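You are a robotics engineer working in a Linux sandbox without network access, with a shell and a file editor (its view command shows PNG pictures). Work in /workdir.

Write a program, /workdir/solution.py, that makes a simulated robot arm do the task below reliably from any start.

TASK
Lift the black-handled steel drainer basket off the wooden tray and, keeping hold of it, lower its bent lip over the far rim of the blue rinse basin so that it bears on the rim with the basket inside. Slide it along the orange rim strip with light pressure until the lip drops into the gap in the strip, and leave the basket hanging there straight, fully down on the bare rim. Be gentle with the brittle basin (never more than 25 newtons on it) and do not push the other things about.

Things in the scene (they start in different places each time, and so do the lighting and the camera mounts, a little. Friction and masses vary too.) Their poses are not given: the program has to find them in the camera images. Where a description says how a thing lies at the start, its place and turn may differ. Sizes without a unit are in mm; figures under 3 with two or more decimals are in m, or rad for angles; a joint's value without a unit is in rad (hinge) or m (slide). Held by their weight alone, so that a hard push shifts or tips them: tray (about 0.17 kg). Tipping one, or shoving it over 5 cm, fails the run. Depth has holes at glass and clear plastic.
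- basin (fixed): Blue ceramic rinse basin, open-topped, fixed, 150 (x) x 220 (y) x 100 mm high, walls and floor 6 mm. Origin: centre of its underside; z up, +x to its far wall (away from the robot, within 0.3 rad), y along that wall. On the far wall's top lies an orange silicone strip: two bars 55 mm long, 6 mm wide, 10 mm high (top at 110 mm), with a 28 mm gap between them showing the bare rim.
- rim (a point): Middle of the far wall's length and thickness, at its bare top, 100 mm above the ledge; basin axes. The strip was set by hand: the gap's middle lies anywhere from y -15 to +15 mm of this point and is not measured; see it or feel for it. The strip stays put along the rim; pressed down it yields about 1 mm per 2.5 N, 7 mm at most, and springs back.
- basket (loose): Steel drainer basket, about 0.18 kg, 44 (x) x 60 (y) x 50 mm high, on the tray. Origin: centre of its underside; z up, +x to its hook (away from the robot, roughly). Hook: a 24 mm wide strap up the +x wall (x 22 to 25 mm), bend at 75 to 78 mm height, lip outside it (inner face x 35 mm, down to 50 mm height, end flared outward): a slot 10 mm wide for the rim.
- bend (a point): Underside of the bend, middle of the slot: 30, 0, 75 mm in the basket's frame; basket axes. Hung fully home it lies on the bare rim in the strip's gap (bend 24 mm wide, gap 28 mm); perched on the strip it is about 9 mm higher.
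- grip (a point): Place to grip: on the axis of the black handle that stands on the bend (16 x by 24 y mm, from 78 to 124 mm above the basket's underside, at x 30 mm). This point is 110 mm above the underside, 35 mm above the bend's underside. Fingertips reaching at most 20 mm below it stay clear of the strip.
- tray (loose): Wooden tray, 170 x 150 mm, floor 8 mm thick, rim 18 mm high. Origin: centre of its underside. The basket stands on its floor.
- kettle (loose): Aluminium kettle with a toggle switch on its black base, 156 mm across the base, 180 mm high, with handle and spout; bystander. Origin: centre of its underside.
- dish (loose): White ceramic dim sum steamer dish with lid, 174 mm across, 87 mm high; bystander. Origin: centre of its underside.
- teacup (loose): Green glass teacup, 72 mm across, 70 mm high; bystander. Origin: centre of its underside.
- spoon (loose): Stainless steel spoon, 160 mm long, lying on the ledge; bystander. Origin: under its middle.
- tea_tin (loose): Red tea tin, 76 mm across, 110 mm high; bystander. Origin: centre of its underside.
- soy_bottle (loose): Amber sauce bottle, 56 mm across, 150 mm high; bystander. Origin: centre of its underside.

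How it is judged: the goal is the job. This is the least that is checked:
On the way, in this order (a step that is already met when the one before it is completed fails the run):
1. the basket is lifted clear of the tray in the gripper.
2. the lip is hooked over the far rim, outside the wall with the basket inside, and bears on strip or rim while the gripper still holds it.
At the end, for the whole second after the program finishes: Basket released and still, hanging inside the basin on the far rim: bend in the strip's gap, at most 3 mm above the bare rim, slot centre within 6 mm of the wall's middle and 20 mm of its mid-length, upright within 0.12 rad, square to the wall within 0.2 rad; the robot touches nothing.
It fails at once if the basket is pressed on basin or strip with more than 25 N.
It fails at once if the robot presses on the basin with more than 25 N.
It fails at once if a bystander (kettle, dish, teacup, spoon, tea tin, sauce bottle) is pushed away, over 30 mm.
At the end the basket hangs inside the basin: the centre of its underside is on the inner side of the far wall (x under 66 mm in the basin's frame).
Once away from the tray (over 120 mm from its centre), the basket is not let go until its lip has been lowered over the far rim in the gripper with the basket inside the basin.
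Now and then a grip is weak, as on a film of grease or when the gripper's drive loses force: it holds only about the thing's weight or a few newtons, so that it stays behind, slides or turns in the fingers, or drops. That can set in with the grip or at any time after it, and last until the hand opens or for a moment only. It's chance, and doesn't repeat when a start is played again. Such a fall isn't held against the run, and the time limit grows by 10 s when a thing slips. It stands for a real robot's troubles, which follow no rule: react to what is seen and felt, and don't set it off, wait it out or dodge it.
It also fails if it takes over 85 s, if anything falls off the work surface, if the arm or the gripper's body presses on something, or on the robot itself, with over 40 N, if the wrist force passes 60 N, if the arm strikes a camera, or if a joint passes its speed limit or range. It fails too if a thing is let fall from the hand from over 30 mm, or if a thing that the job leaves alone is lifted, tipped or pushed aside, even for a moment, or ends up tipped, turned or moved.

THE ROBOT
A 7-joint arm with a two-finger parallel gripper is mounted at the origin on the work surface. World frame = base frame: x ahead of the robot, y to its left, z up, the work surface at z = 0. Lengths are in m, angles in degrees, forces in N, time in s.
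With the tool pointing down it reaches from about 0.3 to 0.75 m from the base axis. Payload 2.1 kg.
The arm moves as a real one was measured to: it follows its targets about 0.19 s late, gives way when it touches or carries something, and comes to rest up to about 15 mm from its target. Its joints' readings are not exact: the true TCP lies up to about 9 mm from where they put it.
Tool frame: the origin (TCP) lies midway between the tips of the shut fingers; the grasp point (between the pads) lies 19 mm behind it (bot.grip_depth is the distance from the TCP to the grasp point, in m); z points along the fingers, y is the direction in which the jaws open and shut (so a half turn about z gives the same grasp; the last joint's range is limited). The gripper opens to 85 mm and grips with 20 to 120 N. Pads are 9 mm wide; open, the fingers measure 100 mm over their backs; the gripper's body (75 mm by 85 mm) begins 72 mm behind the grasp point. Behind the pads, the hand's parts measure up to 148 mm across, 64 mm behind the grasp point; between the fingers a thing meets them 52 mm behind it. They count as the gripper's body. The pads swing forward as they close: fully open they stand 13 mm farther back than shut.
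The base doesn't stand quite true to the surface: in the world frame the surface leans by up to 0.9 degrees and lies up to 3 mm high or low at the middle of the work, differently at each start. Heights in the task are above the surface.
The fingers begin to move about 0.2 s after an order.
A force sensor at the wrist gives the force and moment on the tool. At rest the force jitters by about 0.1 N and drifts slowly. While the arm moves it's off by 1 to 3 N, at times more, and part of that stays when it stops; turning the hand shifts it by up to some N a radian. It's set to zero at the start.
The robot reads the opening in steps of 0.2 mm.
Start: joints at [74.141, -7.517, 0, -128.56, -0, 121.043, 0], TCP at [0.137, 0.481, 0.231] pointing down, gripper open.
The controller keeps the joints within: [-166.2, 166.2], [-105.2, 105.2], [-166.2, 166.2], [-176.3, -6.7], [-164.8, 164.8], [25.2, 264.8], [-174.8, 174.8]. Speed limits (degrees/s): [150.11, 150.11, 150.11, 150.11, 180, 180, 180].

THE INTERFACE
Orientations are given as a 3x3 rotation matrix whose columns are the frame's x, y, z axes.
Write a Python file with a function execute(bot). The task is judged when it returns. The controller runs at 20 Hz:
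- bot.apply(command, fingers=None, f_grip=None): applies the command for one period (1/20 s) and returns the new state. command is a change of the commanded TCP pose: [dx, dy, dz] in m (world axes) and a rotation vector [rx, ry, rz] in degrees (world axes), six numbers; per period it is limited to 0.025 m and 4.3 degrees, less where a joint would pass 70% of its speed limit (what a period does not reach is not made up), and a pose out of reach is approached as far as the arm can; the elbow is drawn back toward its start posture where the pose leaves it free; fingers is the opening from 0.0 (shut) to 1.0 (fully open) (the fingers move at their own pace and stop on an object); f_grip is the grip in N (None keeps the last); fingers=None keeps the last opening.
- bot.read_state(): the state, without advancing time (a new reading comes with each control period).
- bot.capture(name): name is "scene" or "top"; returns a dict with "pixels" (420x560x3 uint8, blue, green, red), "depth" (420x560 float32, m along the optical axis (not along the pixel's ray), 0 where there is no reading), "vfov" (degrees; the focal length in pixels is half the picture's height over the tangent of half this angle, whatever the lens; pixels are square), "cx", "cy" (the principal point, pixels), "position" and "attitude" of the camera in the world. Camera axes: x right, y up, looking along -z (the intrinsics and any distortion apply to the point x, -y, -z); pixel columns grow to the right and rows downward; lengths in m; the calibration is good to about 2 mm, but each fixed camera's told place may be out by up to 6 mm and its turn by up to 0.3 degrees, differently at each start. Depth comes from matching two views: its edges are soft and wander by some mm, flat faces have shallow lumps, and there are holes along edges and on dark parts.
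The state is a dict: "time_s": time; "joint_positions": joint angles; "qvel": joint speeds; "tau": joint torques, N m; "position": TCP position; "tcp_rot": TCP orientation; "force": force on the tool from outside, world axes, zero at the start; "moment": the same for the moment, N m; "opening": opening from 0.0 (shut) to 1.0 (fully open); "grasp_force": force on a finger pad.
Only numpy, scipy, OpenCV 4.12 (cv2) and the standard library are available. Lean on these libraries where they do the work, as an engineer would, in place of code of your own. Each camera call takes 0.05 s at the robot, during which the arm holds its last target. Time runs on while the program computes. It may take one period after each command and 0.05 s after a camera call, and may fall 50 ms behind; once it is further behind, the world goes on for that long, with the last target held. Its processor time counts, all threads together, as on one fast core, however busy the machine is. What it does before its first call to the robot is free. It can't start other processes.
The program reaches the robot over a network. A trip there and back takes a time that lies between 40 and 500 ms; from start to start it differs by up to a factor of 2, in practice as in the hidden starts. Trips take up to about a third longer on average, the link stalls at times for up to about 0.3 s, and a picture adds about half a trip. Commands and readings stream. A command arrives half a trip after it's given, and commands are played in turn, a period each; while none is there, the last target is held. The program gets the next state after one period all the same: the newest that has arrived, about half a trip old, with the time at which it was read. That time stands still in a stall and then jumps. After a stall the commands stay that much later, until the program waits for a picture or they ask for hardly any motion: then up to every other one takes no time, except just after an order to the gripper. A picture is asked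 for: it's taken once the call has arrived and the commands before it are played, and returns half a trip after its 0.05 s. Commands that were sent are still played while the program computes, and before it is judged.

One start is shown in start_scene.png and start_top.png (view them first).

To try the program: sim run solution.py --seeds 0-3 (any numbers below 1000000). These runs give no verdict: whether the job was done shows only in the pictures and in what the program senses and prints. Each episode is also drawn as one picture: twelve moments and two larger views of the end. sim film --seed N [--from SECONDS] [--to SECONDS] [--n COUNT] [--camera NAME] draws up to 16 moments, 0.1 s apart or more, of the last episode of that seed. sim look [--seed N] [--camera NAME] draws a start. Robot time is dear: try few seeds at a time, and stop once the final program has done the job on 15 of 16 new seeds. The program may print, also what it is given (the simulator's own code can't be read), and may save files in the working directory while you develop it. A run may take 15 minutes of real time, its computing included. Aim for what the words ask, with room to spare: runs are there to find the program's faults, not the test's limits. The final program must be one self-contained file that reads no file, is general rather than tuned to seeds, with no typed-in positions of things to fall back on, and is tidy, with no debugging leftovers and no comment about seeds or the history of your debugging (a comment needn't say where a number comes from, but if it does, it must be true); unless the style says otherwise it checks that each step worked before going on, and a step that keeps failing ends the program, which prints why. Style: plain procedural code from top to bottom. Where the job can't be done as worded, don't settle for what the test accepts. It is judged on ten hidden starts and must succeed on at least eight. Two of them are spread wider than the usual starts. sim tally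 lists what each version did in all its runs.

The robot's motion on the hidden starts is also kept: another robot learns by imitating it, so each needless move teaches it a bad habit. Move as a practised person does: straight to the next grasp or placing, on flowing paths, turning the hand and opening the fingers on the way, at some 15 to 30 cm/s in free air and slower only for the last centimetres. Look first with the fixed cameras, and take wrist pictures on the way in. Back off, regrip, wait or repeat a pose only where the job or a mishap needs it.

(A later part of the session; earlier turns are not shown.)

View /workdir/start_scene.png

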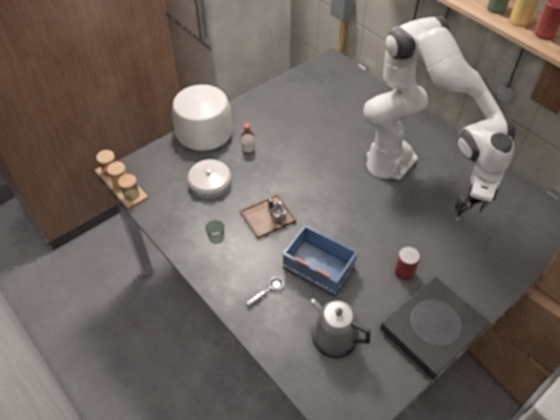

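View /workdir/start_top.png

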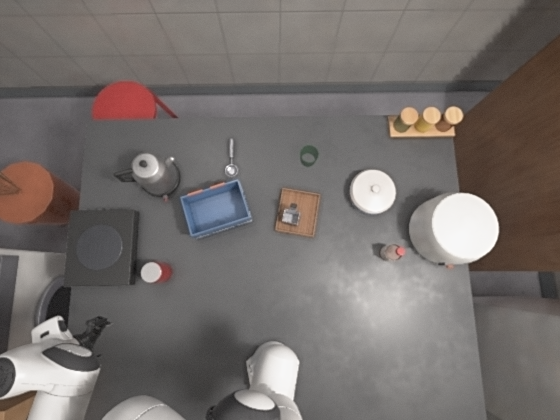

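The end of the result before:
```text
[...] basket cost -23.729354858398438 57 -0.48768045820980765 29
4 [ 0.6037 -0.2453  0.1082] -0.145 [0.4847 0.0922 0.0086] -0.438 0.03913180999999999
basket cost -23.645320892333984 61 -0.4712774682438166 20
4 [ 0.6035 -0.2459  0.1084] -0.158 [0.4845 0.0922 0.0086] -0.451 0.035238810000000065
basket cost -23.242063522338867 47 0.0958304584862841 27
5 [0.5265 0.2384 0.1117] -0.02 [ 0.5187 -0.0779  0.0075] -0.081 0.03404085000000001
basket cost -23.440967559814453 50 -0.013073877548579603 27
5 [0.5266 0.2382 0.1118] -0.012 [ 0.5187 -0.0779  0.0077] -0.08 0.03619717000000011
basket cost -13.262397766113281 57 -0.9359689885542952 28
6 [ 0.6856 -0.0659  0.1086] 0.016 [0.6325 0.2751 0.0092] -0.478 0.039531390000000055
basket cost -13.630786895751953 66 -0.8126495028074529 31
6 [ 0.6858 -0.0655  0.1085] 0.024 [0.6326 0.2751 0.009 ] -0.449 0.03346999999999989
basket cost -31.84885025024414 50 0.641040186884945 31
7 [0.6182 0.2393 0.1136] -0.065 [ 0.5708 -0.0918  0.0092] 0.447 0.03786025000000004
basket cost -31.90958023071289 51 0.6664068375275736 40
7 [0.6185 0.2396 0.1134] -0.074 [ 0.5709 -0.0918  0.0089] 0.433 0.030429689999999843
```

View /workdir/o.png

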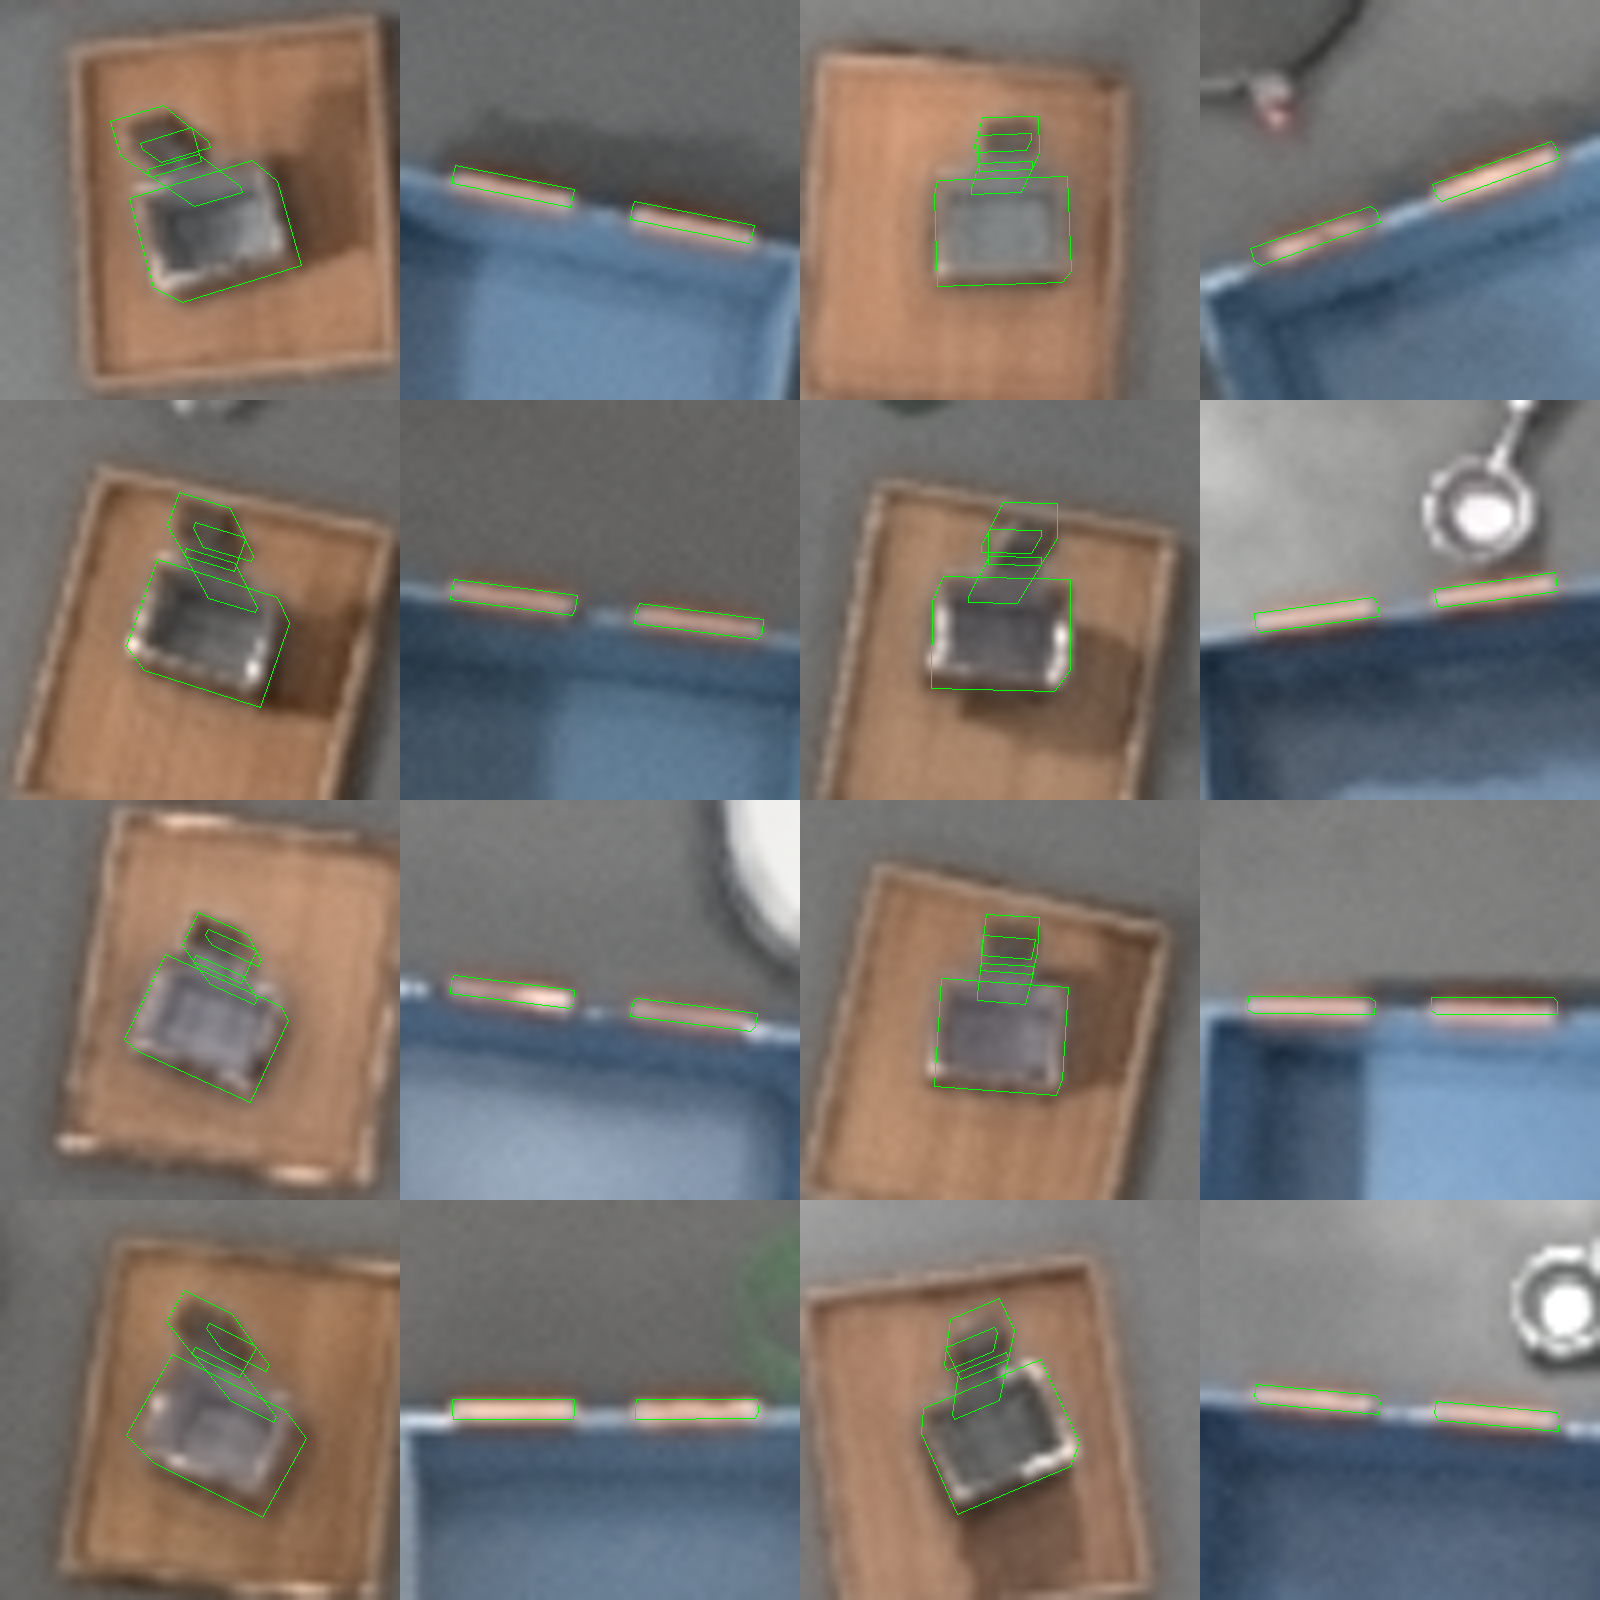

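```bash
cd /workdir; (cat per.py; cat <<'E'
import pickle
def hand(yaw): return turn(yaw)@np.array([[0,1,0],[1,0,0],[0,0,-1.]])
def execute(bot):
    L=[];V={}
    s=bot.read_state(); A=dict(p=s['position'].copy(),R=s['tcp_rot'].copy(),ph='')
    V['top']=bot.capture('top');V['scene']=bot.capture('scene')
    c=prepare(V['top']); pl=fit_surface(c); g,gy=find_gap(c,pl); p,R=find_basket(c,pl); yaw=np.arctan2(R[1,0],R[0,0])
    def step(p,R=None,**k):
        R=A['R'] if R is None else R
        s=bot.apply(np.r_[p-A['p'],Rotation.from_matrix(R@A['R'].T).as_rotvec(degrees=True)],**k); A['p']=p.copy();A['R']=R
        L.append(dict(s,cmd=p.copy(),cR=R,ph=A['ph'])); return s
    def go(p,R,T,**k):
        p0,R0=A['p'],A['R']; w=Rotation.from_matrix(R@R0.T).as_rotvec(); n=int(T*20)
        for i in range(1,n+1):
            u=i/n;u=u*u*(3-2*u); step(p0+(p-p0)*u,Rotation.from_rotvec(w*u).as_matrix()@R0,**k)
    def wait(T,**k):
        for i in range(int(T*20)): s=step(A['p'],**k)
        return s
    def settle(t,T=1.5):
        for i in range(int(T*20)): step(A['p']+0.1*(t-bot.read_state()['position']))
    def snap(n):
        V[n]=(bot.capture('top'),bot.capture('scene'),bot.read_state())
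    t=p+R@[.03,0,.088]
    A['ph']='go';go(t+.07*UP,hand(yaw),2.5,fingers=.65);wait(1);A['ph']='settle';settle(t+.07*UP);snap('hover')
    A['ph']='down';go(A['p']-.07*UP,hand(yaw),1);wait(.5);settle(t,1);snap('down')
    A['ph']='close';wait(1.5,fingers=0,f_grip=70);snap('grip')
    A['ph']='lift';go(A['p']+.13*UP,hand(yaw),1.2);wait(1);snap('lift')
    B=turn(gy);t2=g+B@[-.025,.02,-.108+.082+.088]
    A['ph']='carry';go(t2+.06*UP,hand(gy),2);wait(.5);settle(t2+.06*UP,1);go(A['p']-.06*UP,hand(gy),1);wait(.4);settle(t2,1);s=wait(.3);snap('in')
    A['ph']='touch';f0=s['force']
    for i in range(100):
        s=step(A['p']+B[:,0]*.0007)
        if (s['force']-f0)@B[:,0]<-5:break
    s=wait(.6);snap('touch');print('touch',B.T@(s['position']-g))
    A['ph']='back';settle(s['position']-.003*B[:,0]);s=wait(.2);f0=s['force']
    A['ph']='lower'
    for i in range(100):
        s=step(A['p']-UP*.001)
        if (s['force']-f0)[2]>5:break
    s=wait(.6);snap('perch')
    A['ph']='slide'
    for i in range(90):
        s=step(A['p']-B[:,1]*.0006)
        if (s['force']-f0)@B[:,1]>10:break
    wait(.6);snap('end')
    pickle.dump(dict(L=L,V=V,g=g,B=B,p=p,R=R,pl=pl),open('d/e_%d.pkl'%(g[0]*1000),'wb'))
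E
) > e1.py; time sim run e1.py --seeds 0-1; ls d
cat > pl.py <<'E'
import pickle,sys,numpy as np
from scipy.spatial.transform import Rotation
np.set_printoptions(suppress=True,linewidth=200,formatter={'float':lambda x:'%6.1f'%x})
o=pickle.load(open(sys.argv[1],'rb'));B=o['B'];g=o['g']
for s in o['L'][::int(sys.argv[2])]:
    if len(sys.argv)>3 and not float(sys.argv[3])<=s['time_s']<=float(sys.argv[4]): continue
    print('%5.2f %-6s'%(s['time_s'],s['ph'][:6]),(s['position']-g)@B*1e3,(s['cmd']-s['position'])@B*1e3,Rotation.from_matrix(s['cR']@s['tcp_rot'].T).as_rotvec(degrees=True)@B,s['force']@B,s['moment']@B*100,'%.1f %.0f'%(s['opening']*85,s['grasp_force']))
E
python3 pl.py d/e_58*.pkl 3
```

```text
seed 0: ran (36.98 s, 0.06 s of it while the program computed)
  peaks (forces smoothed over 0.04 s; joint_speed as a share of its limit): {'wrist_N': 18.56, 'joint_speed': 0.28}
  printed:
    bars 0.08499963066643891 42.0
    basket cost -22.192317962646484 55 -0.021454138907621476 23
    touch [0.00295058 0.02143682 0.05854115]
seed 1: ran (36.69 s)
  peaks (forces smoothed over 0.04 s; joint_speed as a share of its limit): {'wrist_N': 16.07, 'joint_speed': 0.33}
  printed:
    bars 0.0830311035723342 47.0
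    basket cost -17.891284942626953 61 0.08576366577726677 24
    touch [0.00777811 0.0187201  0.05553862]
seed 0 drawn, picture: /workdir/pics/film_10_0.png
seed 1 drawn, picture: /workdir/pics/film_10_1.png
2 run
e_521.pkl
e_588.pkl
s0.pkl
s1.pkl
s2.pkl
s3.pkl
s4.pkl
s5.pkl
s6.pkl
s7.pkl
 0.42 go     [-561.5  495.2  126.9] [   0.5   -0.1   -0.1] [  -0.0   -0.0    0.0] [  -0.2   -0.0   -0.1] [   0.7   -0.2    0.1] 85.0 0
 0.56 go     [-561.5  495.2  126.9] [   7.9   -1.7   -1.2] [   0.0    0.0    0.6] [  -0.2   -0.1    0.1] [   1.0   -0.5    0.7] 85.0 0
 0.72 go     [-560.9  495.1  126.9] [  22.5   -5.0   -3.4] [   0.0   -0.0    1.9] [  -0.7   -0.1   -0.1] [   1.1    4.4    0.6] 76.6 0
 0.87 go     [-554.8  493.6  125.8] [  38.3   -8.2   -5.6] [   0.2   -0.1    3.5] [  -0.8   -0.3   -0.5] [   2.6    6.8   -0.3] 55.8 0
 1.02 go     [-540.0  489.8  123.4] [  51.1  -10.5   -7.4] [   0.4   -0.2    4.7] [   0.0    0.5   -0.3] [   3.7    6.7    1.7] 55.2 0
 1.17 go     [-517.0  484.3  120.3] [  60.1  -12.0   -9.2] [   0.6   -0.5    5.7] [  -0.3    0.1   -0.8] [   1.4    4.0    1.4] 55.2 0
 1.32 go     [-488.1  477.7  116.8] [  66.7  -13.1  -11.0] [   0.6   -0.6    6.5] [  -2.3   -0.3   -0.6] [   0.9    3.3   -0.2] 55.2 0
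 1.47 go     [-455.3  470.0  112.6] [  71.6  -13.7  -12.4] [   0.5   -0.7    7.0] [  -0.9   -0.0   -0.4] [   0.1    2.2    1.1] 55.2 0
 1.62 go     [-418.1  460.4  106.5] [  73.1  -12.6  -12.2] [   0.3   -0.8    7.2] [  -1.4    1.1    1.5] [   0.8    2.0    0.7] 55.2 0
 1.77 go     [-383.5  449.7   99.5] [  77.4  -10.4  -11.0] [   0.2   -0.8    7.5] [  -2.6    1.6   -0.9] [  -2.5    4.7    0.8] 55.2 0
 1.92 go     [-345.6  438.6   93.4] [  77.1   -7.5  -10.6] [   0.1   -0.6    7.3] [  -0.7   -0.3    0.6] [  -3.1    1.4    0.7] 55.2 0
 2.06 go     [-310.1  429.3   88.9] [  77.1   -5.9  -11.3] [   0.3   -0.2    7.2] [  -2.1   -0.2    0.3] [  -4.7    6.3    0.0] 55.2 0
 2.22 go     [-271.3  419.4   83.9] [  70.3   -3.1  -11.2] [   0.5    0.2    6.5] [  -3.8   -1.7    0.5] [  -3.7    8.1    0.5] 55.2 0
 2.37 go     [-237.0  411.4   78.9] [  63.6   -1.1  -10.3] [   0.5    0.2    5.9] [  -3.7   -0.7   -0.4] [  -4.9    7.9   -0.9] 55.2 0
 2.52 go     [-205.3  404.9   73.8] [  53.8    0.6   -8.6] [   0.4    0.3    5.1] [  -4.0   -1.5   -0.5] [  -6.3    8.1    0.6] 55.2 0
 2.66 go     [-178.4  399.8   69.3] [  42.2    2.4   -6.3] [   0.4    0.5    4.2] [  -3.1   -0.9   -0.1] [  -5.7    7.7   -0.2] 55.2 0
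 2.82 go     [-153.4  395.3   64.9] [  24.5    5.3   -3.0] [   0.3    0.8    3.0] [  -3.1   -0.9   -0.3] [  -8.8    7.6    0.1] 55.2 0
 2.97 go     [-137.0  393.3   61.5] [   8.6    7.1    0.3] [   0.3    1.0    1.7] [  -3.2   -0.9    0.6] [  -8.0    7.1   -0.1] 55.2 0
 3.12 go     [-129.0  393.6   59.3] [   0.6    6.9    2.5] [   0.3    1.1    1.1] [  -3.2   -1.3   -0.4] [  -8.1    9.7    0.0] 55.2 0
 3.25 go     [-128.0  395.4   58.7] [  -0.4    5.0    3.1] [   0.2    1.0    0.9] [  -3.8   -1.4    0.1] [  -7.8   11.3   -0.2] 55.2 0
 3.42 go     [-129.0  397.8   59.0] [   0.6    2.7    2.8] [   0.0    0.8    0.8] [  -4.2   -1.3    0.2] [  -8.0   12.9    2.2] 55.2 0
 3.57 go     [-129.3  398.6   59.0] [   1.0    1.9    2.7] [  -0.1    0.7    0.7] [  -4.1   -1.4    0.1] [  -9.5   12.7   -0.8] 55.2 0
 3.71 go     [-129.5  398.9   58.9] [   1.1    1.5    2.9] [  -0.3    0.6    0.7] [  -4.2   -1.4   -0.1] [  -8.9   10.8   -0.1] 55.2 0
 3.87 go     [-129.7  399.3   58.7] [   1.4    1.1    3.1] [  -0.4    0.5    0.8] [  -4.0   -1.3   -0.1] [ -10.1   12.1    0.2] 55.2 0
 4.03 settle [-130.0  399.8   58.6] [   2.1    0.9    4.1] [  -0.5    0.3    0.7] [  -4.3   -1.1    0.1] [  -8.2   12.2    1.3] 55.2 0
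 4.17 settle [-130.2  400.4   58.7] [   2.8    0.5    5.0] [  -0.6    0.2    0.7] [  -4.2   -1.6    0.1] [ -10.7   11.5    1.4] 55.2 0
 4.32 settle [-130.2  401.0   59.3] [   3.3   -0.2    5.3] [  -0.7    0.2    0.7] [  -4.0   -1.1    0.0] [  -9.1   11.0   -0.2] 55.2 0
 4.47 settle [-129.8  401.6   60.3] [   3.5   -1.0    4.9] [  -0.9    0.1    0.8] [  -4.0   -0.8   -0.2] [  -9.1   11.0    2.3] 55.2 0
 4.62 settle [-129.5  401.9   61.2] [   3.6   -1.6    4.4] [  -0.9    0.0    0.8] [  -4.1   -1.5    0.0] [  -9.1   11.1   -0.2] 55.2 0
 4.78 settle [-128.9  401.7   61.8] [   3.3   -1.9    3.9] [  -1.0   -0.0    0.7] [  -4.3   -1.5    0.2] [  -9.5   10.6    0.5] 55.2 0
 4.92 settle [-128.4  401.4   62.0] [   2.9   -2.0    3.7] [  -1.0   -0.0    0.7] [  -4.0   -1.1    0.3] [ -10.8   11.5    0.2] 55.2 0
 5.06 settle [-128.1  401.1   62.0] [   2.5   -1.9    3.6] [  -1.0   -0.0    0.7] [  -4.1   -1.3   -0.1] [ -10.3   10.5    0.9] 55.2 0
 5.22 settle [-127.9  400.8   61.9] [   2.2   -1.7    3.7] [  -1.0   -0.0    0.6] [  -4.0   -1.4    0.3] [ -11.2   11.8    1.3] 55.2 0
 5.36 settle [-127.8  400.6   61.8] [   2.0   -1.6    3.7] [  -1.0   -0.1    0.6] [  -4.2   -1.2    0.4] [ -12.6   10.5    1.4] 55.2 0
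 5.91 down   [-127.8  400.5   61.6] [   2.0   -1.6   -0.3] [  -1.0   -0.1    0.5] [  -4.2   -1.2    0.1] [ -10.6   10.5    1.7] 55.2 0
 6.06 down   [-127.9  400.6   61.5] [   2.1   -1.6  -11.1] [  -1.0   -0.1    0.5] [  -4.1   -1.2    0.4] [  -8.2    9.9    0.5] 55.2 0
 6.20 down   [-128.4  400.2   59.2] [   2.6   -1.3  -23.5] [  -0.8   -0.3    0.4] [  -4.2   -1.3    1.0] [ -11.2    9.5    1.1] 55.2 0
 6.36 down   [-129.7  399.0   50.4] [   3.9   -0.1  -30.2] [  -0.4   -0.8    0.4] [  -4.2   -1.5    0.6] [  -8.9    8.7    0.1] 55.2 0
 6.50 down   [-129.4  398.9   37.0] [   3.6    0.0  -30.5] [  -0.2   -0.9    0.5] [  -5.1   -1.6   -0.2] [  -9.6    8.9    1.2] 55.2 0
 6.65 down   [-129.2  398.8   21.1] [   3.4    0.2  -23.6] [  -0.1   -1.0    0.5] [  -3.4   -1.4   -0.1] [  -9.5    8.2    0.4] 55.2 0
 6.81 down   [-129.2  398.7    6.2] [   3.3    0.2  -10.6] [   0.0   -1.0    0.5] [  -3.7   -1.9   -0.2] [  -7.9    7.2    0.3] 55.2 0
 6.95 down   [-129.1  398.7   -2.8] [   3.3    0.2   -1.7] [   0.1   -1.1    0.5] [  -4.3   -1.2    0.2] [  -7.2    8.7    0.4] 55.2 0
 7.10 down   [-128.9  398.9   -5.8] [   3.1    0.0    1.4] [   0.0   -1.1    0.5] [  -4.1   -1.0    0.1] [  -9.4    6.4   -0.1] 55.2 0
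 7.26 down   [-128.6  399.1   -5.8] [   2.8   -0.2    1.3] [  -0.0   -1.1    0.4] [  -4.3   -1.3    0.1] [  -8.8    6.6   -0.1] 55.2 0
 7.40 down   [-128.6  399.1   -5.8] [   2.8    0.2    0.6] [  -0.0   -1.1    0.4] [  -4.1   -1.3    0.3] [  -7.2    8.4   -0.5] 55.2 0
 7.55 down   [-128.6  399.2   -5.8] [   2.9    0.6   -0.1] [  -0.0   -1.1    0.3] [  -4.1   -1.2    0.3] [  -7.3    8.5    0.9] 55.2 0
 7.71 down   [-128.6  399.4   -5.8] [   3.0    0.7   -0.8] [  -0.0   -1.1    0.3] [  -4.2   -1.2    0.2] [  -8.8    8.0    0.0] 55.2 0
 7.86 down   [-128.8  399.7   -5.8] [   3.3    0.8   -1.5] [  -0.1   -1.0    0.2] [  -4.0   -1.3    0.3] [  -8.6    7.4   -0.2] 55.2 0
 8.02 down   [-128.8  399.9   -5.9] [   3.5    0.7   -2.2] [  -0.1   -1.0    0.2] [  -4.1   -1.4    0.4] [  -9.0    8.1   -1.2] 55.2 0
 8.16 down   [-128.9  400.1   -6.3] [   3.6    0.7   -2.5] [  -0.1   -1.0    0.1] [  -4.2   -1.3    0.3] [  -8.2    9.0    1.0] 55.2 0
 8.68 close  [-128.7  400.1   -8.4] [   3.6    0.7   -0.7] [  -0.1   -1.1    0.1] [  -4.2   -1.4    0.1] [  -8.3    6.7    1.3] 55.2 0
 8.82 close  [-128.7  400.2   -8.4] [   3.6    0.7   -0.7] [  -0.1   -1.1    0.1] [  -4.2   -1.3    0.3] [ -10.3    7.1    2.3] 55.2 0
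 8.97 close  [-128.7  400.2   -8.4] [   3.6    0.6   -0.7] [  -0.1   -1.1    0.0] [  -4.2   -1.4    0.3] [  -8.1    7.8    0.2] 49.3 0
 9.12 close  [-128.7  400.2   -8.4] [   3.6    0.6   -0.7] [  -0.1   -1.1    0.0] [  -4.2   -1.2    0.5] [ -10.0    6.6   -0.3] 25.8 0
 9.28 close  [-128.3  400.4   -8.4] [   3.2    0.4   -0.8] [  -0.2   -1.0   -0.0] [  -4.6   -1.5    2.7] [ -21.3   24.4   -1.0] 14.1 68
 9.43 close  [-128.3  400.4   -8.4] [   3.2    0.4   -0.7] [  -0.2   -1.0   -0.0] [  -4.7   -1.7    2.8] [ -24.6   25.0   -1.2] 14.1 68
 9.57 close  [-128.3  400.4   -8.4] [   3.2    0.4   -0.7] [  -0.2   -1.0   -0.0] [  -4.6   -1.7    2.9] [ -22.3   25.2   -1.7] 14.1 68
 9.72 close  [-128.3  400.4   -8.4] [   3.2    0.4   -0.7] [  -0.2   -1.0   -0.1] [  -4.8   -1.7    2.9] [ -23.8   27.2   -0.3] 14.1 68
 9.88 close  [-128.3  400.4   -8.4] [   3.2    0.4   -0.7] [  -0.2   -1.0   -0.1] [  -4.7   -1.6    3.1] [ -22.6   25.6   -2.6] 14.1 68
10.03 close  [-128.3  400.4   -8.4] [   3.2    0.4   -0.7] [  -0.2   -1.0   -0.1] [  -4.6   -1.6    3.0] [ -23.1   25.9   -1.4] 14.1 68
10.57 lift   [-128.3  400.4   -8.4] [   3.2    0.4   -0.0] [  -0.2   -1.0   -0.1] [  -4.8   -1.8    3.7] [ -24.7   25.7   -2.5] 14.1 68
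10.73 lift   [-128.3  400.4   -8.4] [   3.2    0.4    8.9] [  -0.2   -1.0   -0.1] [  -4.7   -1.8    3.4] [ -24.1   24.7   -2.6] 14.1 68
10.87 lift   [-128.3  400.4   -8.3] [   3.2    0.4   26.0] [  -0.2   -1.0   -0.2] [  -4.6   -1.7    1.6] [ -22.1   21.8    0.6] 14.1 68
11.03 lift   [-127.7  401.0   -7.2] [   2.6   -0.1   47.0] [  -0.2   -0.9   -0.2] [  -4.1   -1.9   -2.5] [  -8.6    7.8    0.5] 14.1 68
11.18 lift   [-125.6  403.0    1.9] [   0.5   -2.1   62.1] [  -0.5   -0.6   -0.2] [  -5.4   -1.1   -3.5] [  -5.1    4.8    0.3] 14.1 68
11.33 lift   [-124.2  404.6   24.6] [  -0.9   -3.7   62.6] [  -0.7   -0.5   -0.3] [  -5.0   -1.7   -2.6] [  -5.5    4.5   -0.4] 14.1 68
11.47 lift   [-123.8  405.2   50.2] [  -1.3   -4.3   56.1] [  -0.8   -0.4   -0.4] [  -3.8   -1.4   -4.0] [  -4.9    2.7    0.6] 14.1 68
11.63 lift   [-124.2  405.0   77.3] [  -1.0   -4.2   41.0] [  -0.9   -0.4   -0.4] [  -4.2   -2.0   -0.1] [  -5.8    4.6    0.9] 14.1 68
11.78 lift   [-124.7  404.7   97.2] [  -0.4   -3.8   23.7] [  -1.0   -0.4   -0.5] [  -3.7   -2.1   -1.1] [  -6.9    5.9   -0.4] 14.1 68
11.93 lift   [-125.0  404.4  108.9] [  -0.2   -3.6   11.9] [  -1.0   -0.4   -0.5] [  -3.2   -1.7   -1.2] [  -6.0    4.7    0.7] 14.1 68
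12.08 lift   [-125.1  404.3  111.7] [  -0.1   -3.4    9.2] [  -1.0   -0.4   -0.5] [  -4.2   -1.4   -2.1] [  -6.2    5.7   -0.4] 14.1 68
12.23 lift   [-125.4  403.9  111.5] [   0.3   -3.1    9.4] [  -0.9   -0.5   -0.5] [  -4.2   -1.2   -2.0] [  -6.7    5.6    2.0] 14.1 68
12.38 lift   [-125.5  403.9  111.5] [   0.3   -3.0    9.4] [  -0.9   -0.5   -0.5] [  -4.3   -1.0   -2.0] [  -4.8    6.0   -0.1] 14.1 68
12.54 lift   [-125.5  403.8  111.5] [   0.4   -3.0    9.4] [  -0.9   -0.5   -0.5] [  -4.2   -1.4   -2.1] [  -6.2    4.4    0.1] 14.1 68
12.68 lift   [-125.5  403.8  111.5] [   0.4   -3.0    9.4] [  -0.9   -0.5   -0.5] [  -4.1   -1.2   -2.1] [  -7.3    6.6    1.6] 14.1 68
13.22 carry  [-125.5  403.8  111.5] [   1.1   -5.8    9.4] [  -0.9   -0.5   -0.7] [  -4.2   -1.3   -2.0] [  -5.7    3.8    0.6] 14.1 68
13.38 carry  [-125.4  403.7  111.5] [   4.5  -19.2    9.5] [  -0.9   -0.5   -1.8] [  -4.2   -0.9   -2.2] [  -3.4    5.7   -0.5] 14.1 68
13.52 carry  [-123.3  401.0  111.4] [   8.6  -39.7    9.6] [  -0.9   -0.5   -3.3] [  -5.3    0.1   -1.9] [   1.4    9.9   -1.3] 14.1 68
13.67 carry  [-116.6  389.9  110.8] [  10.0  -59.6   10.3] [  -0.8   -0.6   -4.6] [  -4.1   -0.2   -2.0] [   8.5    7.3    0.6] 14.1 68
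13.82 carry  [-107.8  366.4  110.1] [  10.9  -72.8   11.1] [  -0.5   -0.8   -5.3] [  -4.6   -1.5   -2.4] [   4.3    3.1   -0.0] 14.1 68
13.96 carry  [ -98.8  335.4  110.6] [  12.5  -82.5   10.7] [  -0.2   -1.0   -5.7] [  -5.6   -1.3   -0.5] [   5.5    1.9    0.8] 14.1 68
14.12 carry  [ -88.6  294.0  112.0] [  13.5  -83.6    9.4] [   0.1   -1.3   -5.4] [  -2.8   -0.2   -1.3] [   3.1   -1.8   -0.5] 14.1 68
14.27 carry  [ -78.4  251.1  113.2] [  14.5  -83.2    8.3] [   0.2   -1.4   -5.4] [  -2.5   -1.9   -2.4] [   2.5   -2.9   -0.1] 14.1 68
14.42 carry  [ -67.9  206.8  113.8] [  14.7  -79.5    7.9] [   0.1   -1.5   -5.2] [  -1.6   -0.5   -2.5] [  -0.6   -6.4   -0.6] 14.1 68
14.57 carry  [ -57.9  163.1  114.0] [  14.4  -72.5    7.8] [   0.0   -1.4   -4.7] [  -1.2   -1.1   -1.5] [  -2.5   -7.4   -0.0] 14.1 68
14.72 carry  [ -48.7  122.0  114.2] [  13.3  -62.4    7.7] [   0.0   -1.4   -4.0] [  -1.3   -1.6   -2.1] [  -2.9   -6.5    0.6] 14.1 68
14.86 carry  [ -41.6   87.0  114.4] [  12.3  -50.7    7.5] [   0.0   -1.3   -3.2] [  -1.9   -1.3   -3.4] [  -5.9  -11.6    0.5] 14.1 68
15.00 carry  [ -37.2   57.6  114.7] [  11.5  -34.9    7.3] [   0.0   -1.2   -2.0] [  -1.2   -1.4   -2.7] [  -8.9   -9.4    1.9] 14.1 68
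15.15 carry  [ -34.8   34.6  114.9] [   9.8  -14.6    7.1] [   0.0   -1.1   -0.5] [  -1.7   -0.0   -2.2] [ -11.3   -9.6    1.2] 14.1 68
15.31 carry  [ -33.7   21.1  115.2] [   8.7   -1.1    6.8] [   0.0   -1.0    0.6] [  -1.1   -0.7   -2.5] [  -9.4   -9.2    0.2] 14.1 68
15.46 carry  [ -33.2   18.0  115.6] [   8.2    2.0    6.4] [  -0.0   -1.0    0.9] [  -0.3    0.0   -1.9] [  -6.1   -9.1    0.2] 14.1 68
15.62 carry  [ -33.2   20.1  115.6] [   8.2   -0.1    6.4] [  -0.1   -1.0    0.7] [   0.1    0.1   -1.8] [  -0.0  -10.4    0.8] 14.1 68
15.77 carry  [ -33.3   21.4  115.5] [  10.8   -1.6    8.5] [  -0.1   -1.0    0.6] [  -0.3    0.1   -1.9] [   0.3  -10.2   -0.0] 14.1 68
15.92 carry  [ -32.8   21.4  115.9] [  12.7   -2.0   10.0] [  -0.2   -1.0    0.6] [  -0.4    0.2   -2.5] [   0.0   -6.5    0.2] 14.1 68
16.06 carry  [ -30.4   21.1  117.6] [  12.5   -2.1    9.9] [  -0.2   -0.7    0.6] [  -0.1   -0.1   -2.0] [  -1.7   -7.3    0.3] 14.1 68
16.23 carry  [ -26.6   20.6  119.8] [   9.9   -1.9    8.8] [  -0.2   -0.4    0.7] [  -0.3   -0.0   -2.3] [  -0.9   -7.9   -0.2] 14.1 68
16.37 carry  [ -23.7   20.4  121.0] [   7.2   -1.8    8.1] [  -0.3   -0.2    0.7] [  -0.4   -0.5   -1.9] [  -1.9   -6.2    0.7] 14.1 68
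16.52 carry  [ -21.7   20.3  121.7] [   4.6   -1.8    7.7] [  -0.3   -0.0    0.7] [  -0.7    0.5   -1.8] [  -0.8   -7.0   -0.1] 14.1 68
16.66 carry  [ -20.9   20.2  121.8] [   3.1   -1.8    7.2] [  -0.3   -0.0    0.8] [  -0.5    0.1   -2.0] [  -1.5   -6.8    0.9] 14.1 68
16.82 carry  [ -20.8   20.4  121.8] [   3.0   -2.0    1.4] [  -0.4   -0.0    0.8] [  -0.4    0.3   -2.1] [  -1.1   -4.9    0.6] 14.1 68
16.97 carry  [ -20.8   20.5  121.7] [   3.1   -2.1   -9.2] [  -0.4   -0.0    0.7] [  -0.6   -0.1   -2.1] [  -1.7   -5.2   -0.0] 14.1 68
17.12 carry  [ -21.1   20.6  120.0] [   3.4   -2.2  -20.6] [  -0.4   -0.2    0.7] [  -0.5    0.4   -1.0] [  -0.7   -5.0   -0.2] 14.1 68
17.27 carry  [ -21.9   20.4  113.8] [   4.2   -2.0  -27.4] [  -0.4   -0.7    0.8] [  -0.6   -0.1   -1.2] [  -0.9   -6.8    0.6] 14.1 68
17.41 carry  [ -21.2   20.1  102.9] [   3.5   -1.7  -27.2] [  -0.3   -0.9    0.8] [  -0.6    0.1   -2.5] [  -2.8   -9.1    1.8] 14.1 68
17.57 carry  [ -20.9   19.9   87.6] [   3.2   -1.5  -17.7] [  -0.2   -1.0    0.8] [  -1.1    1.7   -3.5] [   0.2  -11.7   -0.2] 14.1 68
17.72 carry  [ -21.0   19.7   74.7] [   3.3   -1.3   -5.2] [  -0.1   -1.1    0.8] [  -1.8    0.5   -2.5] [   1.1   -8.7   -0.0] 14.1 68
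17.88 carry  [ -21.1   19.6   66.1] [   3.4   -1.2    3.4] [  -0.1   -1.2    0.8] [  -0.3    0.5   -2.8] [  -1.3   -8.5    0.8] 14.1 68
18.02 carry  [ -21.0   19.7   64.1] [   3.3   -1.3    5.4] [  -0.1   -1.2    0.8] [  -0.8    0.1   -2.5] [  -0.6   -9.7   -0.5] 14.1 68
18.17 carry  [ -20.6   19.9   64.1] [   1.7   -1.4    4.7] [  -0.2   -1.1    0.8] [  -0.4    0.3   -2.1] [   0.3  -10.8    0.5] 14.1 68
18.32 carry  [ -20.6   20.0   64.1] [   0.3   -1.5    4.1] [  -0.2   -1.1    0.8] [  -0.4   -0.0   -2.0] [   0.5   -9.6   -0.6] 14.1 68
18.38 carry  [ -20.6   20.1   64.1] [  -1.0   -1.6    3.5] [  -0.2   -1.1    0.8] [  -0.5    0.2   -1.8] [   0.5   -8.9   -1.3] 14.1 68
18.61 carry  [ -21.0   20.4   63.3] [  -1.9   -2.0    3.7] [  -0.3   -1.2    0.8] [  -0.7    0.1   -1.9] [  -1.4  -10.0   -0.6] 14.1 68
18.76 carry  [ -21.8   20.6   62.0] [  -2.3   -2.3    4.8] [  -0.3   -1.2    0.8] [  -0.6    0.1   -1.8] [   0.4  -10.8    0.3] 14.1 68
18.91 carry  [ -22.6   20.7   60.6] [  -2.3   -2.6    6.3] [  -0.4   -1.2    0.8] [  -0.2    0.1   -2.0] [  -0.3  -11.0   -0.2] 14.1 68
19.07 carry  [ -23.3   20.7   59.5] [  -2.1   -2.7    7.8] [  -0.4   -1.3    0.8] [  -0.7   -0.1   -2.1] [  -1.3   -7.8    0.1] 14.1 68
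19.22 carry  [ -23.7   20.6   58.8] [  -1.7   -2.7    8.4] [  -0.4   -1.3    0.8] [  -0.6    0.3   -1.9] [  -0.7  -10.6   -0.5] 14.1 68
19.82 touch  [ -23.9   20.7   58.5] [  -0.8   -2.8    8.7] [  -0.5   -1.3    0.8] [  -0.5    0.1   -1.8] [  -2.1  -10.1    0.7] 14.1 68
19.96 touch  [ -23.9   20.8   58.5] [   1.3   -2.8    8.7] [  -0.5   -1.3    0.8] [  -0.4    0.2   -1.8] [  -2.8  -13.4    0.5] 14.1 68
20.10 touch  [ -23.8   20.8   58.6] [   3.3   -2.9    8.7] [  -0.5   -1.3    0.8] [  -0.5    0.0   -1.9] [  -1.8  -10.0   -0.3] 14.1 68
20.26 touch  [ -23.5   20.8   58.6] [   5.2   -2.9    8.6] [  -0.6   -1.3    0.8] [  -0.3    0.3   -1.8] [  -2.3   -9.3   -0.2] 14.1 68
20.42 touch  [ -23.3   20.8   58.7] [   7.0   -2.9    8.6] [  -0.6   -1.2    0.8] [  -0.5    0.1   -1.9] [  -1.1   -9.4    0.5] 14.1 68
20.56 touch  [ -23.1   20.9   58.7] [   8.9   -2.9    8.5] [  -0.6   -1.2    0.8] [  -0.4    0.1   -2.0] [  -1.5  -10.5   -0.9] 14.1 68
20.71 touch  [ -22.6   20.9   59.1] [  10.6   -2.9    8.1] [  -0.6   -1.1    0.8] [  -0.4    0.2   -2.4] [  -1.0   -9.5   -0.3] 14.1 68
20.85 touch  [ -21.5   20.9   60.2] [  11.5   -3.0    7.1] [  -0.7   -1.0    0.8] [  -0.5   -0.1   -1.6] [  -1.7   -9.1    0.5] 14.1 68
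21.01 touch  [ -20.0   21.0   61.5] [  12.1   -3.0    5.8] [  -0.7   -0.8    0.8] [  -0.9    0.2   -2.0] [  -2.0   -6.7    0.0] 14.1 68
21.16 touch  [ -18.1   21.0   62.1] [  12.3   -3.1    5.2] [  -0.7   -0.7    0.8] [  -0.4    0.0   -1.9] [  -3.2   -8.3   -1.0] 14.1 68
21.31 touch  [ -15.8   21.1   61.9] [  12.2   -3.1    5.3] [  -0.7   -0.6    0.8] [  -0.8    0.1   -2.3] [  -1.7   -6.6    0.3] 14.1 68
21.46 touch  [ -13.4   21.1   61.6] [  11.8   -3.2    5.6] [  -0.7   -0.5    0.8] [  -0.7    0.3   -2.2] [  -2.0   -6.9   -0.0] 14.1 68
21.61 touch  [ -10.9   21.2   61.4] [  11.4   -3.2    5.8] [  -0.7   -0.4    0.8] [  -0.6    0.4   -2.2] [  -2.2   -6.3   -1.5] 14.1 68
21.75 touch  [  -8.5   21.2   61.3] [  11.1   -3.2    5.9] [  -0.7   -0.4    0.8] [  -0.7    0.8   -2.1] [  -3.0   -5.9    0.0] 14.1 68
21.92 touch  [  -5.7   21.2   61.2] [  10.4   -3.3    6.0] [  -0.8   -0.2    0.8] [  -0.6    0.3   -1.3] [  -2.7   -6.0   -0.2] 14.1 68
22.05 touch  [  -3.5   21.3   61.1] [  10.3   -3.3    6.1] [  -0.8   -0.2    0.8] [  -0.6    0.1   -1.8] [  -2.9   -4.5   -0.3] 14.1 68
22.15 touch  [  -1.8   21.3   61.0] [  10.7   -3.3    6.2] [  -0.8   -0.1    0.9] [  -0.7    0.2   -2.4] [  -2.8   -7.1   -0.3] 14.1 68
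22.36 touch  [   0.1   21.4   60.3] [  10.9   -3.4    6.9] [  -0.8   -0.1    0.8] [  -2.3    0.5   -1.6] [  -2.9   49.0    4.0] 14.1 68
22.50 touch  [   0.2   21.4   59.6] [  12.9   -3.5    7.6] [  -0.8   -0.2    0.8] [  -2.2    0.2   -1.7] [  -2.1   54.0    5.0] 14.1 68
22.65 touch  [   0.4   21.4   59.5] [  14.8   -3.5    7.7] [  -0.8   -0.4    0.8] [  -2.8   -0.0   -1.6] [  -2.1   69.3    5.6] 14.1 68
22.80 touch  [   0.7   21.4   59.5] [  16.6   -3.5    7.8] [  -0.8   -0.5    0.8] [  -3.3    0.2   -1.6] [  -2.5   89.3    7.7] 14.1 68
22.96 touch  [   1.1   21.4   59.3] [  18.3   -3.5    7.9] [  -0.7   -0.8    0.8] [  -4.5    0.3   -1.3] [  -3.3  113.5    8.0] 14.1 68
23.10 touch  [   1.4   21.4   59.3] [  20.1   -3.5    8.0] [  -0.7   -1.0    0.8] [  -4.8    0.2   -0.9] [  -4.7  136.0   10.3] 14.1 68
23.26 touch  [   1.8   21.4   59.2] [  21.8   -3.5    8.1] [  -0.7   -1.2    0.8] [  -5.3   -0.1   -0.7] [  -1.9  156.7   10.5] 14.1 68
23.41 touch  [   2.2   21.4   59.1] [  22.2   -3.5    8.2] [  -0.7   -1.5    0.8] [  -6.0   -0.0   -0.5] [  -5.2  177.7   13.5] 14.1 68
23.56 touch  [   2.5   21.4   59.0] [  21.8   -3.5    8.2] [  -0.7   -1.7    0.8] [  -6.3    0.1   -0.4] [  -3.9  199.5   14.6] 14.1 68
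23.70 touch  [   2.8   21.4   58.9] [  21.5   -3.5    8.4] [  -0.7   -1.9    0.8] [  -7.1   -0.1   -0.1] [  -4.9  214.9   15.2] 14.1 68
23.86 touch  [   2.9   21.4   58.6] [  21.4   -3.5    8.6] [  -0.7   -2.0    0.7] [  -6.9   -0.1   -0.5] [  -4.0  214.3   17.2] 14.1 68
24.63 back   [   3.0   21.4   58.5] [  20.8   -3.5    8.7] [  -0.7   -2.1    0.7] [  -7.1   -0.0   -0.6] [  -3.4  215.3   16.3] 14.1 68
24.79 back   [   3.0   21.4   58.5] [  19.9   -3.5    8.7] [  -0.7   -2.1    0.7] [  -6.9   -0.2   -0.4] [  -3.4  214.7   16.3] 14.1 68
24.94 back   [   3.0   21.4   58.5] [  19.0   -3.5    8.7] [  -0.7   -2.1    0.7] [  -6.8   -0.1   -0.6] [  -4.0  212.4   15.6] 14.1 68
25.09 back   [   3.0   21.4   58.5] [  18.1   -3.5    8.7] [  -0.7   -2.1    0.7] [  -6.9    0.0   -0.6] [  -4.9  211.5   16.0] 14.1 68
25.23 back   [   3.0   21.4   58.5] [  17.1   -3.5    8.7] [  -0.7   -2.1    0.7] [  -6.7   -0.2   -0.4] [  -4.6  211.0   13.1] 14.1 68
25.39 back   [   3.0   21.4   58.5] [  16.2   -3.5    8.7] [  -0.7   -2.1    0.7] [  -6.9   -0.1   -0.4] [  -5.8  209.8   15.1] 14.1 68
25.54 back   [   3.0   21.5   58.5] [  15.3   -3.5    8.7] [  -0.7   -2.1    0.7] [  -6.8   -0.1   -0.3] [  -5.9  209.6   16.7] 14.1 68
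25.69 back   [   3.0   21.4   58.5] [  14.4   -3.5    8.7] [  -0.7   -2.1    0.7] [  -6.8   -0.0   -0.2] [  -6.5  206.9   14.8] 14.1 68
25.78 back   [   2.9   21.5   58.5] [  13.6   -3.5    8.7] [  -0.7   -2.1    0.7] [  -6.6    0.1   -0.4] [  -6.2  206.2   15.9] 14.1 68
25.99 back   [   2.9   21.5   58.5] [  12.7   -3.5    8.7] [  -0.7   -2.1    0.7] [  -6.7   -0.2   -0.6] [  -7.0  203.9   14.0] 14.1 68
26.13 back   [   2.9   21.5   58.5] [  12.4   -3.5    8.7] [  -0.7   -2.1    0.7] [  -6.9   -0.2   -0.6] [  -6.1  205.1   14.6] 14.1 68
26.28 lower  [   2.9   21.5   58.5] [  12.4   -3.5    7.7] [  -0.7   -2.1    0.7] [  -6.7   -0.0   -0.6] [  -7.0  201.0   15.9] 14.1 68
26.44 lower  [   2.9   21.5   58.5] [  12.4   -3.5    4.8] [  -0.7   -2.1    0.7] [  -6.4   -0.1   -0.5] [  -5.5  196.8   14.3] 14.1 68
26.59 lower  [   2.7   21.5   58.3] [  12.6   -3.5    2.0] [  -0.7   -2.1    0.7] [  -5.5   -0.2   -0.6] [  -3.7  155.4   12.2] 14.1 68
26.74 lower  [   2.5   21.5   58.0] [  12.8   -3.5   -0.7] [  -0.7   -2.1    0.7] [  -4.5   -0.0   -0.9] [   1.0  119.7    8.8] 14.1 68
26.90 lower  [   2.4   21.4   56.5] [  12.9   -3.5   -2.2] [  -0.7   -2.2    0.7] [  -4.2   -0.1   -1.1] [  -1.3  104.0    7.9] 14.1 68
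26.92 lower  [   2.4   21.4   56.2] [  12.9   -3.5   -4.9] [  -0.7   -2.2    0.7] [  -4.0    0.3   -1.1] [  -0.6  104.3    6.8] 14.1 68
27.18 lower  [   2.3   21.4   50.9] [  13.0   -3.4   -2.7] [  -0.7   -2.4    0.7] [  -4.1   -0.0   -1.0] [   0.9  106.9    8.0] 14.1 68
27.34 lower  [   2.3   21.3   49.2] [  13.0   -3.4   -3.9] [  -0.7   -2.4    0.7] [  -4.0    0.4   -0.9] [   0.7  110.1    9.5] 14.1 68
27.49 lower  [   2.2   21.3   47.6] [  13.1   -3.4   -5.4] [  -0.7   -2.4    0.7] [  -4.1    0.5   -0.4] [   0.8  109.3    6.9] 14.1 68
27.64 lower  [   2.0   21.3   44.9] [  13.3   -3.4   -5.6] [  -0.7   -2.4    0.7] [  -4.5    0.2   -0.7] [   2.4  111.4   10.3] 14.1 68
27.78 lower  [   1.9   21.3   41.8] [  13.4   -3.4   -5.5] [  -0.7   -2.4    0.7] [  -4.5    0.6   -0.7] [  -0.2  111.2   11.1] 14.1 68
27.93 lower  [   1.8   21.3   38.6] [  13.5   -3.4   -5.3] [  -0.7   -2.4    0.7] [  -4.6   -0.4   -0.9] [   1.5  113.6    9.4] 14.1 68
28.09 lower  [   1.6   21.3   35.4] [  13.7   -3.4   -5.1] [  -0.7   -2.4    0.7] [  -4.2    0.3   -1.1] [   1.2  115.0   10.4] 14.1 68
28.24 lower  [   1.5   21.3   32.4] [  13.8   -3.4   -5.1] [  -0.7   -2.4    0.7] [  -4.7   -0.1   -1.4] [  -0.4  113.3    8.8] 14.1 68
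28.40 lower  [   1.5   21.3   29.0] [  13.8   -3.3   -4.8] [  -0.6   -2.4    0.7] [  -4.6   -0.0   -0.8] [   0.0  114.8    7.8] 14.1 68
28.42 lower  [   1.4   21.3   28.7] [  13.9   -3.3   -7.4] [  -0.6   -2.4    0.7] [  -5.0    0.0   -0.5] [   0.4  113.5    9.6] 14.1 68
28.69 lower  [   1.4   21.2   23.1] [  13.9   -3.3   -4.8] [  -0.6   -2.5    0.7] [  -4.4    0.1   -1.1] [   0.4  112.6    9.6] 14.1 68
28.84 lower  [   1.4   21.2   20.2] [  13.9   -3.2   -4.9] [  -0.6   -2.5    0.7] [  -4.5   -0.1   -1.4] [  -0.0  111.1    8.1] 14.1 68
28.98 lower  [   1.4   21.2   17.9] [  13.9   -3.2   -5.6] [  -0.6   -2.5    0.7] [  -4.2    0.3   -1.1] [  -2.4  112.4    7.6] 14.1 68
29.14 lower  [   1.3   21.1   15.1] [  14.0   -3.2   -5.8] [  -0.6   -2.5    0.7] [  -4.0    0.1   -0.3] [   1.2  118.1    8.4] 14.1 68
29.29 lower  [   1.3   21.2   14.1] [  14.0   -3.2   -7.9] [  -0.6   -2.4    0.7] [  -5.2   -0.1    1.7] [  -4.8  143.6    9.6] 14.1 69
29.44 lower  [   1.3   21.2   13.7] [  14.0   -3.2  -10.5] [  -0.6   -2.4    0.7] [  -5.5    0.1    2.6] [  -1.6  150.4    9.9] 14.1 69
29.58 lower  [   1.3   21.2   13.1] [  14.0   -3.3  -12.9] [  -0.6   -2.3    0.7] [  -6.0    0.2    4.0] [  -0.6  163.9    9.8] 14.1 69
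29.74 lower  [   1.3   21.2   12.6] [  14.0   -3.3  -14.3] [  -0.6   -2.3    0.7] [  -5.8    0.4    5.3] [  -3.3  176.7   11.2] 14.1 69
29.88 lower  [   1.3   21.2   12.1] [  14.0   -3.3  -13.8] [  -0.6   -2.2    0.7] [  -6.3    0.4    6.4] [  -4.2  183.9   10.9] 14.1 69
30.04 lower  [   1.2   21.2   11.4] [  14.1   -3.3  -13.2] [  -0.6   -2.2    0.7] [  -6.7   -0.0    8.1] [  -3.8  196.6   12.6] 14.1 69
30.15 lower  [   1.2   21.2   11.1] [  14.1   -3.3  -12.8] [  -0.6   -2.1    0.7] [  -7.0   -0.1    9.0] [  -5.1  203.1   13.5] 14.1 70
30.81 slide  [   1.2   21.2   11.0] [  14.1   -3.9  -12.7] [  -0.6   -2.1    0.7] [  -7.1    0.1    9.3] [  -5.5  208.2   11.6] 14.1 70
30.96 slide  [   1.2   21.2   11.0] [  14.1   -5.7  -12.7] [  -0.6   -2.1    0.7] [  -6.9    0.1    9.3] [  -0.2  209.7   12.2] 14.1 70
31.10 slide  [   1.2   21.2   11.0] [  14.1   -7.4  -12.7] [  -0.6   -2.1    0.7] [  -6.9    1.1    9.2] [  23.9  207.7   11.3] 14.1 70
31.25 slide  [   1.2   21.1   11.0] [  14.1   -9.1  -12.7] [  -0.6   -2.1    0.7] [  -6.7    1.8    8.7] [  44.1  208.5   10.7] 14.1 70
31.40 slide  [   1.2   21.0   11.0] [  14.1  -10.9  -12.7] [  -0.6   -2.1    0.7] [  -6.9    2.5    9.0] [  67.2  209.9   10.4] 14.1 70
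31.56 slide  [   1.2   20.9   11.0] [  14.1  -12.6  -12.7] [  -0.7   -2.1    0.7] [  -6.8    3.1    9.0] [  86.1  209.5   10.8] 14.1 70
31.71 slide  [   1.2   20.6   10.9] [  14.1  -14.1  -12.6] [  -0.7   -2.1    0.7] [  -7.0    3.5    8.6] [  97.8  205.0   11.4] 14.1 69
31.82 slide  [   1.2   19.8   10.8] [  14.1  -15.1  -12.5] [  -0.7   -2.1    0.7] [  -6.5    3.7    8.9] [  98.2  207.4    8.4] 14.1 69
32.01 slide  [   1.2   17.5   10.7] [  14.1  -14.6  -12.4] [  -0.7   -2.1    0.7] [  -7.3    3.6    8.9] [  99.8  210.7   10.7] 14.1 69
32.16 slide  [   1.2   16.2   10.7] [  14.1  -15.1  -12.4] [  -0.7   -2.1    0.7] [  -7.0    3.6    9.1] [  98.8  210.4    9.9] 14.1 69
32.31 slide  [   1.2   15.4   10.7] [  14.1  -16.0  -12.4] [  -0.7   -2.1    0.7] [  -6.4    3.3    8.4] [ 102.1  211.4    9.0] 14.1 69
32.45 slide  [   1.2   14.0   10.6] [  14.1  -16.5  -12.4] [  -0.7   -2.1    0.7] [  -7.0    3.5    8.8] [ 103.4  212.6    9.7] 14.1 69
32.62 slide  [   1.2   11.8   10.6] [  14.1  -16.1  -12.3] [  -0.7   -2.1    0.7] [  -6.9    3.2    8.9] [ 100.5  213.3    9.2] 14.1 69
32.74 slide  [   1.2   10.2   10.5] [  14.1  -16.2  -12.3] [  -0.7   -2.1    0.7] [  -6.9    3.7    9.0] [ 101.5  213.1    8.8] 14.1 69
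32.91 slide  [   1.2    8.2   10.5] [  14.1  -16.0  -12.2] [  -0.7   -2.1    0.7] [  -6.9    3.4    8.5] [ 103.5  210.2   10.7] 14.1 69
33.05 slide  [   1.2    6.6   10.4] [  14.1  -16.2  -12.2] [  -0.7   -2.1    0.7] [  -6.7    3.5    8.4] [ 101.7  203.9    9.8] 14.1 69
33.21 slide  [   1.1    3.2    6.2] [  14.2  -14.6   -8.0] [  -0.7   -2.1    0.8] [  -3.1    1.7   -0.9] [  10.7  101.4    8.2] 14.1 68
33.36 slide  [   1.5    1.5    5.2] [  13.8  -14.7   -6.9] [  -0.7   -2.1    0.7] [  -9.6    3.5   10.2] [  91.9  299.0   11.0] 14.1 70
33.51 slide  [   1.5    1.4    5.2] [  13.8  -16.5   -6.9] [  -0.7   -2.1    0.7] [  -9.9    4.2   10.4] [ 107.0  301.6   10.7] 14.1 70
33.67 slide  [   1.5    1.3    5.2] [  13.8  -18.2   -6.9] [  -0.7   -2.1    0.6] [  -9.7    4.8   10.5] [ 131.5  304.2    8.2] 14.1 70
33.81 slide  [   1.5    1.2    5.2] [  13.8  -19.9   -6.9] [  -0.7   -2.1    0.6] [  -9.8    5.8   10.5] [ 155.0  304.8    5.1] 14.1 70
33.96 slide  [   1.5    1.2    5.2] [  13.8  -21.6   -6.9] [  -0.7   -2.1    0.5] [  -9.9    6.5   10.7] [ 179.6  305.1    4.8] 14.1 70
34.11 slide  [   1.5    1.1    5.2] [  13.8  -23.3   -6.9] [  -0.8   -2.1    0.5] [ -10.3    7.6   10.8] [ 202.5  307.1    2.2] 14.1 70
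34.26 slide  [   1.5    1.0    5.2] [  13.8  -25.1   -6.9] [  -0.8   -2.1    0.4] [ -10.3    8.0   10.9] [ 221.5  308.6    1.6] 14.1 70
34.39 slide  [   1.5    1.0    5.2] [  13.8  -26.8   -6.9] [  -0.8   -2.1    0.4] [ -10.4    8.7   11.0] [ 242.0  311.2   -0.5] 14.1 70
34.56 slide  [   1.5    0.9    5.2] [  13.8  -28.5   -6.9] [  -0.8   -2.1    0.4] [ -10.6    9.8   10.7] [ 265.6  314.5   -2.7] 14.1 70
34.71 slide  [   1.5    0.8    5.2] [  13.8  -29.1   -6.9] [  -0.9   -2.1    0.3] [ -10.4   10.2   11.1] [ 282.5  316.1   -2.1] 14.1 70
34.86 slide  [   1.5    0.7    5.2] [  13.8  -29.0   -6.9] [  -0.9   -2.1    0.3] [ -10.6   11.3   11.2] [ 304.8  315.3   -5.3] 14.1 70
35.01 slide  [   1.5    0.7    5.2] [  13.8  -29.0   -6.9] [  -1.0   -2.1    0.2] [ -10.5   11.3   11.0] [ 314.9  321.6   -6.4] 14.1 70
35.15 slide  [   1.5    0.7    5.2] [  13.8  -29.0   -7.0] [  -1.0   -2.1    0.2] [ -10.6   11.4   11.1] [ 312.2  322.8   -5.9] 14.1 70

real	0m51.977s
user	0m0.024s
sys	0m0.012s
```

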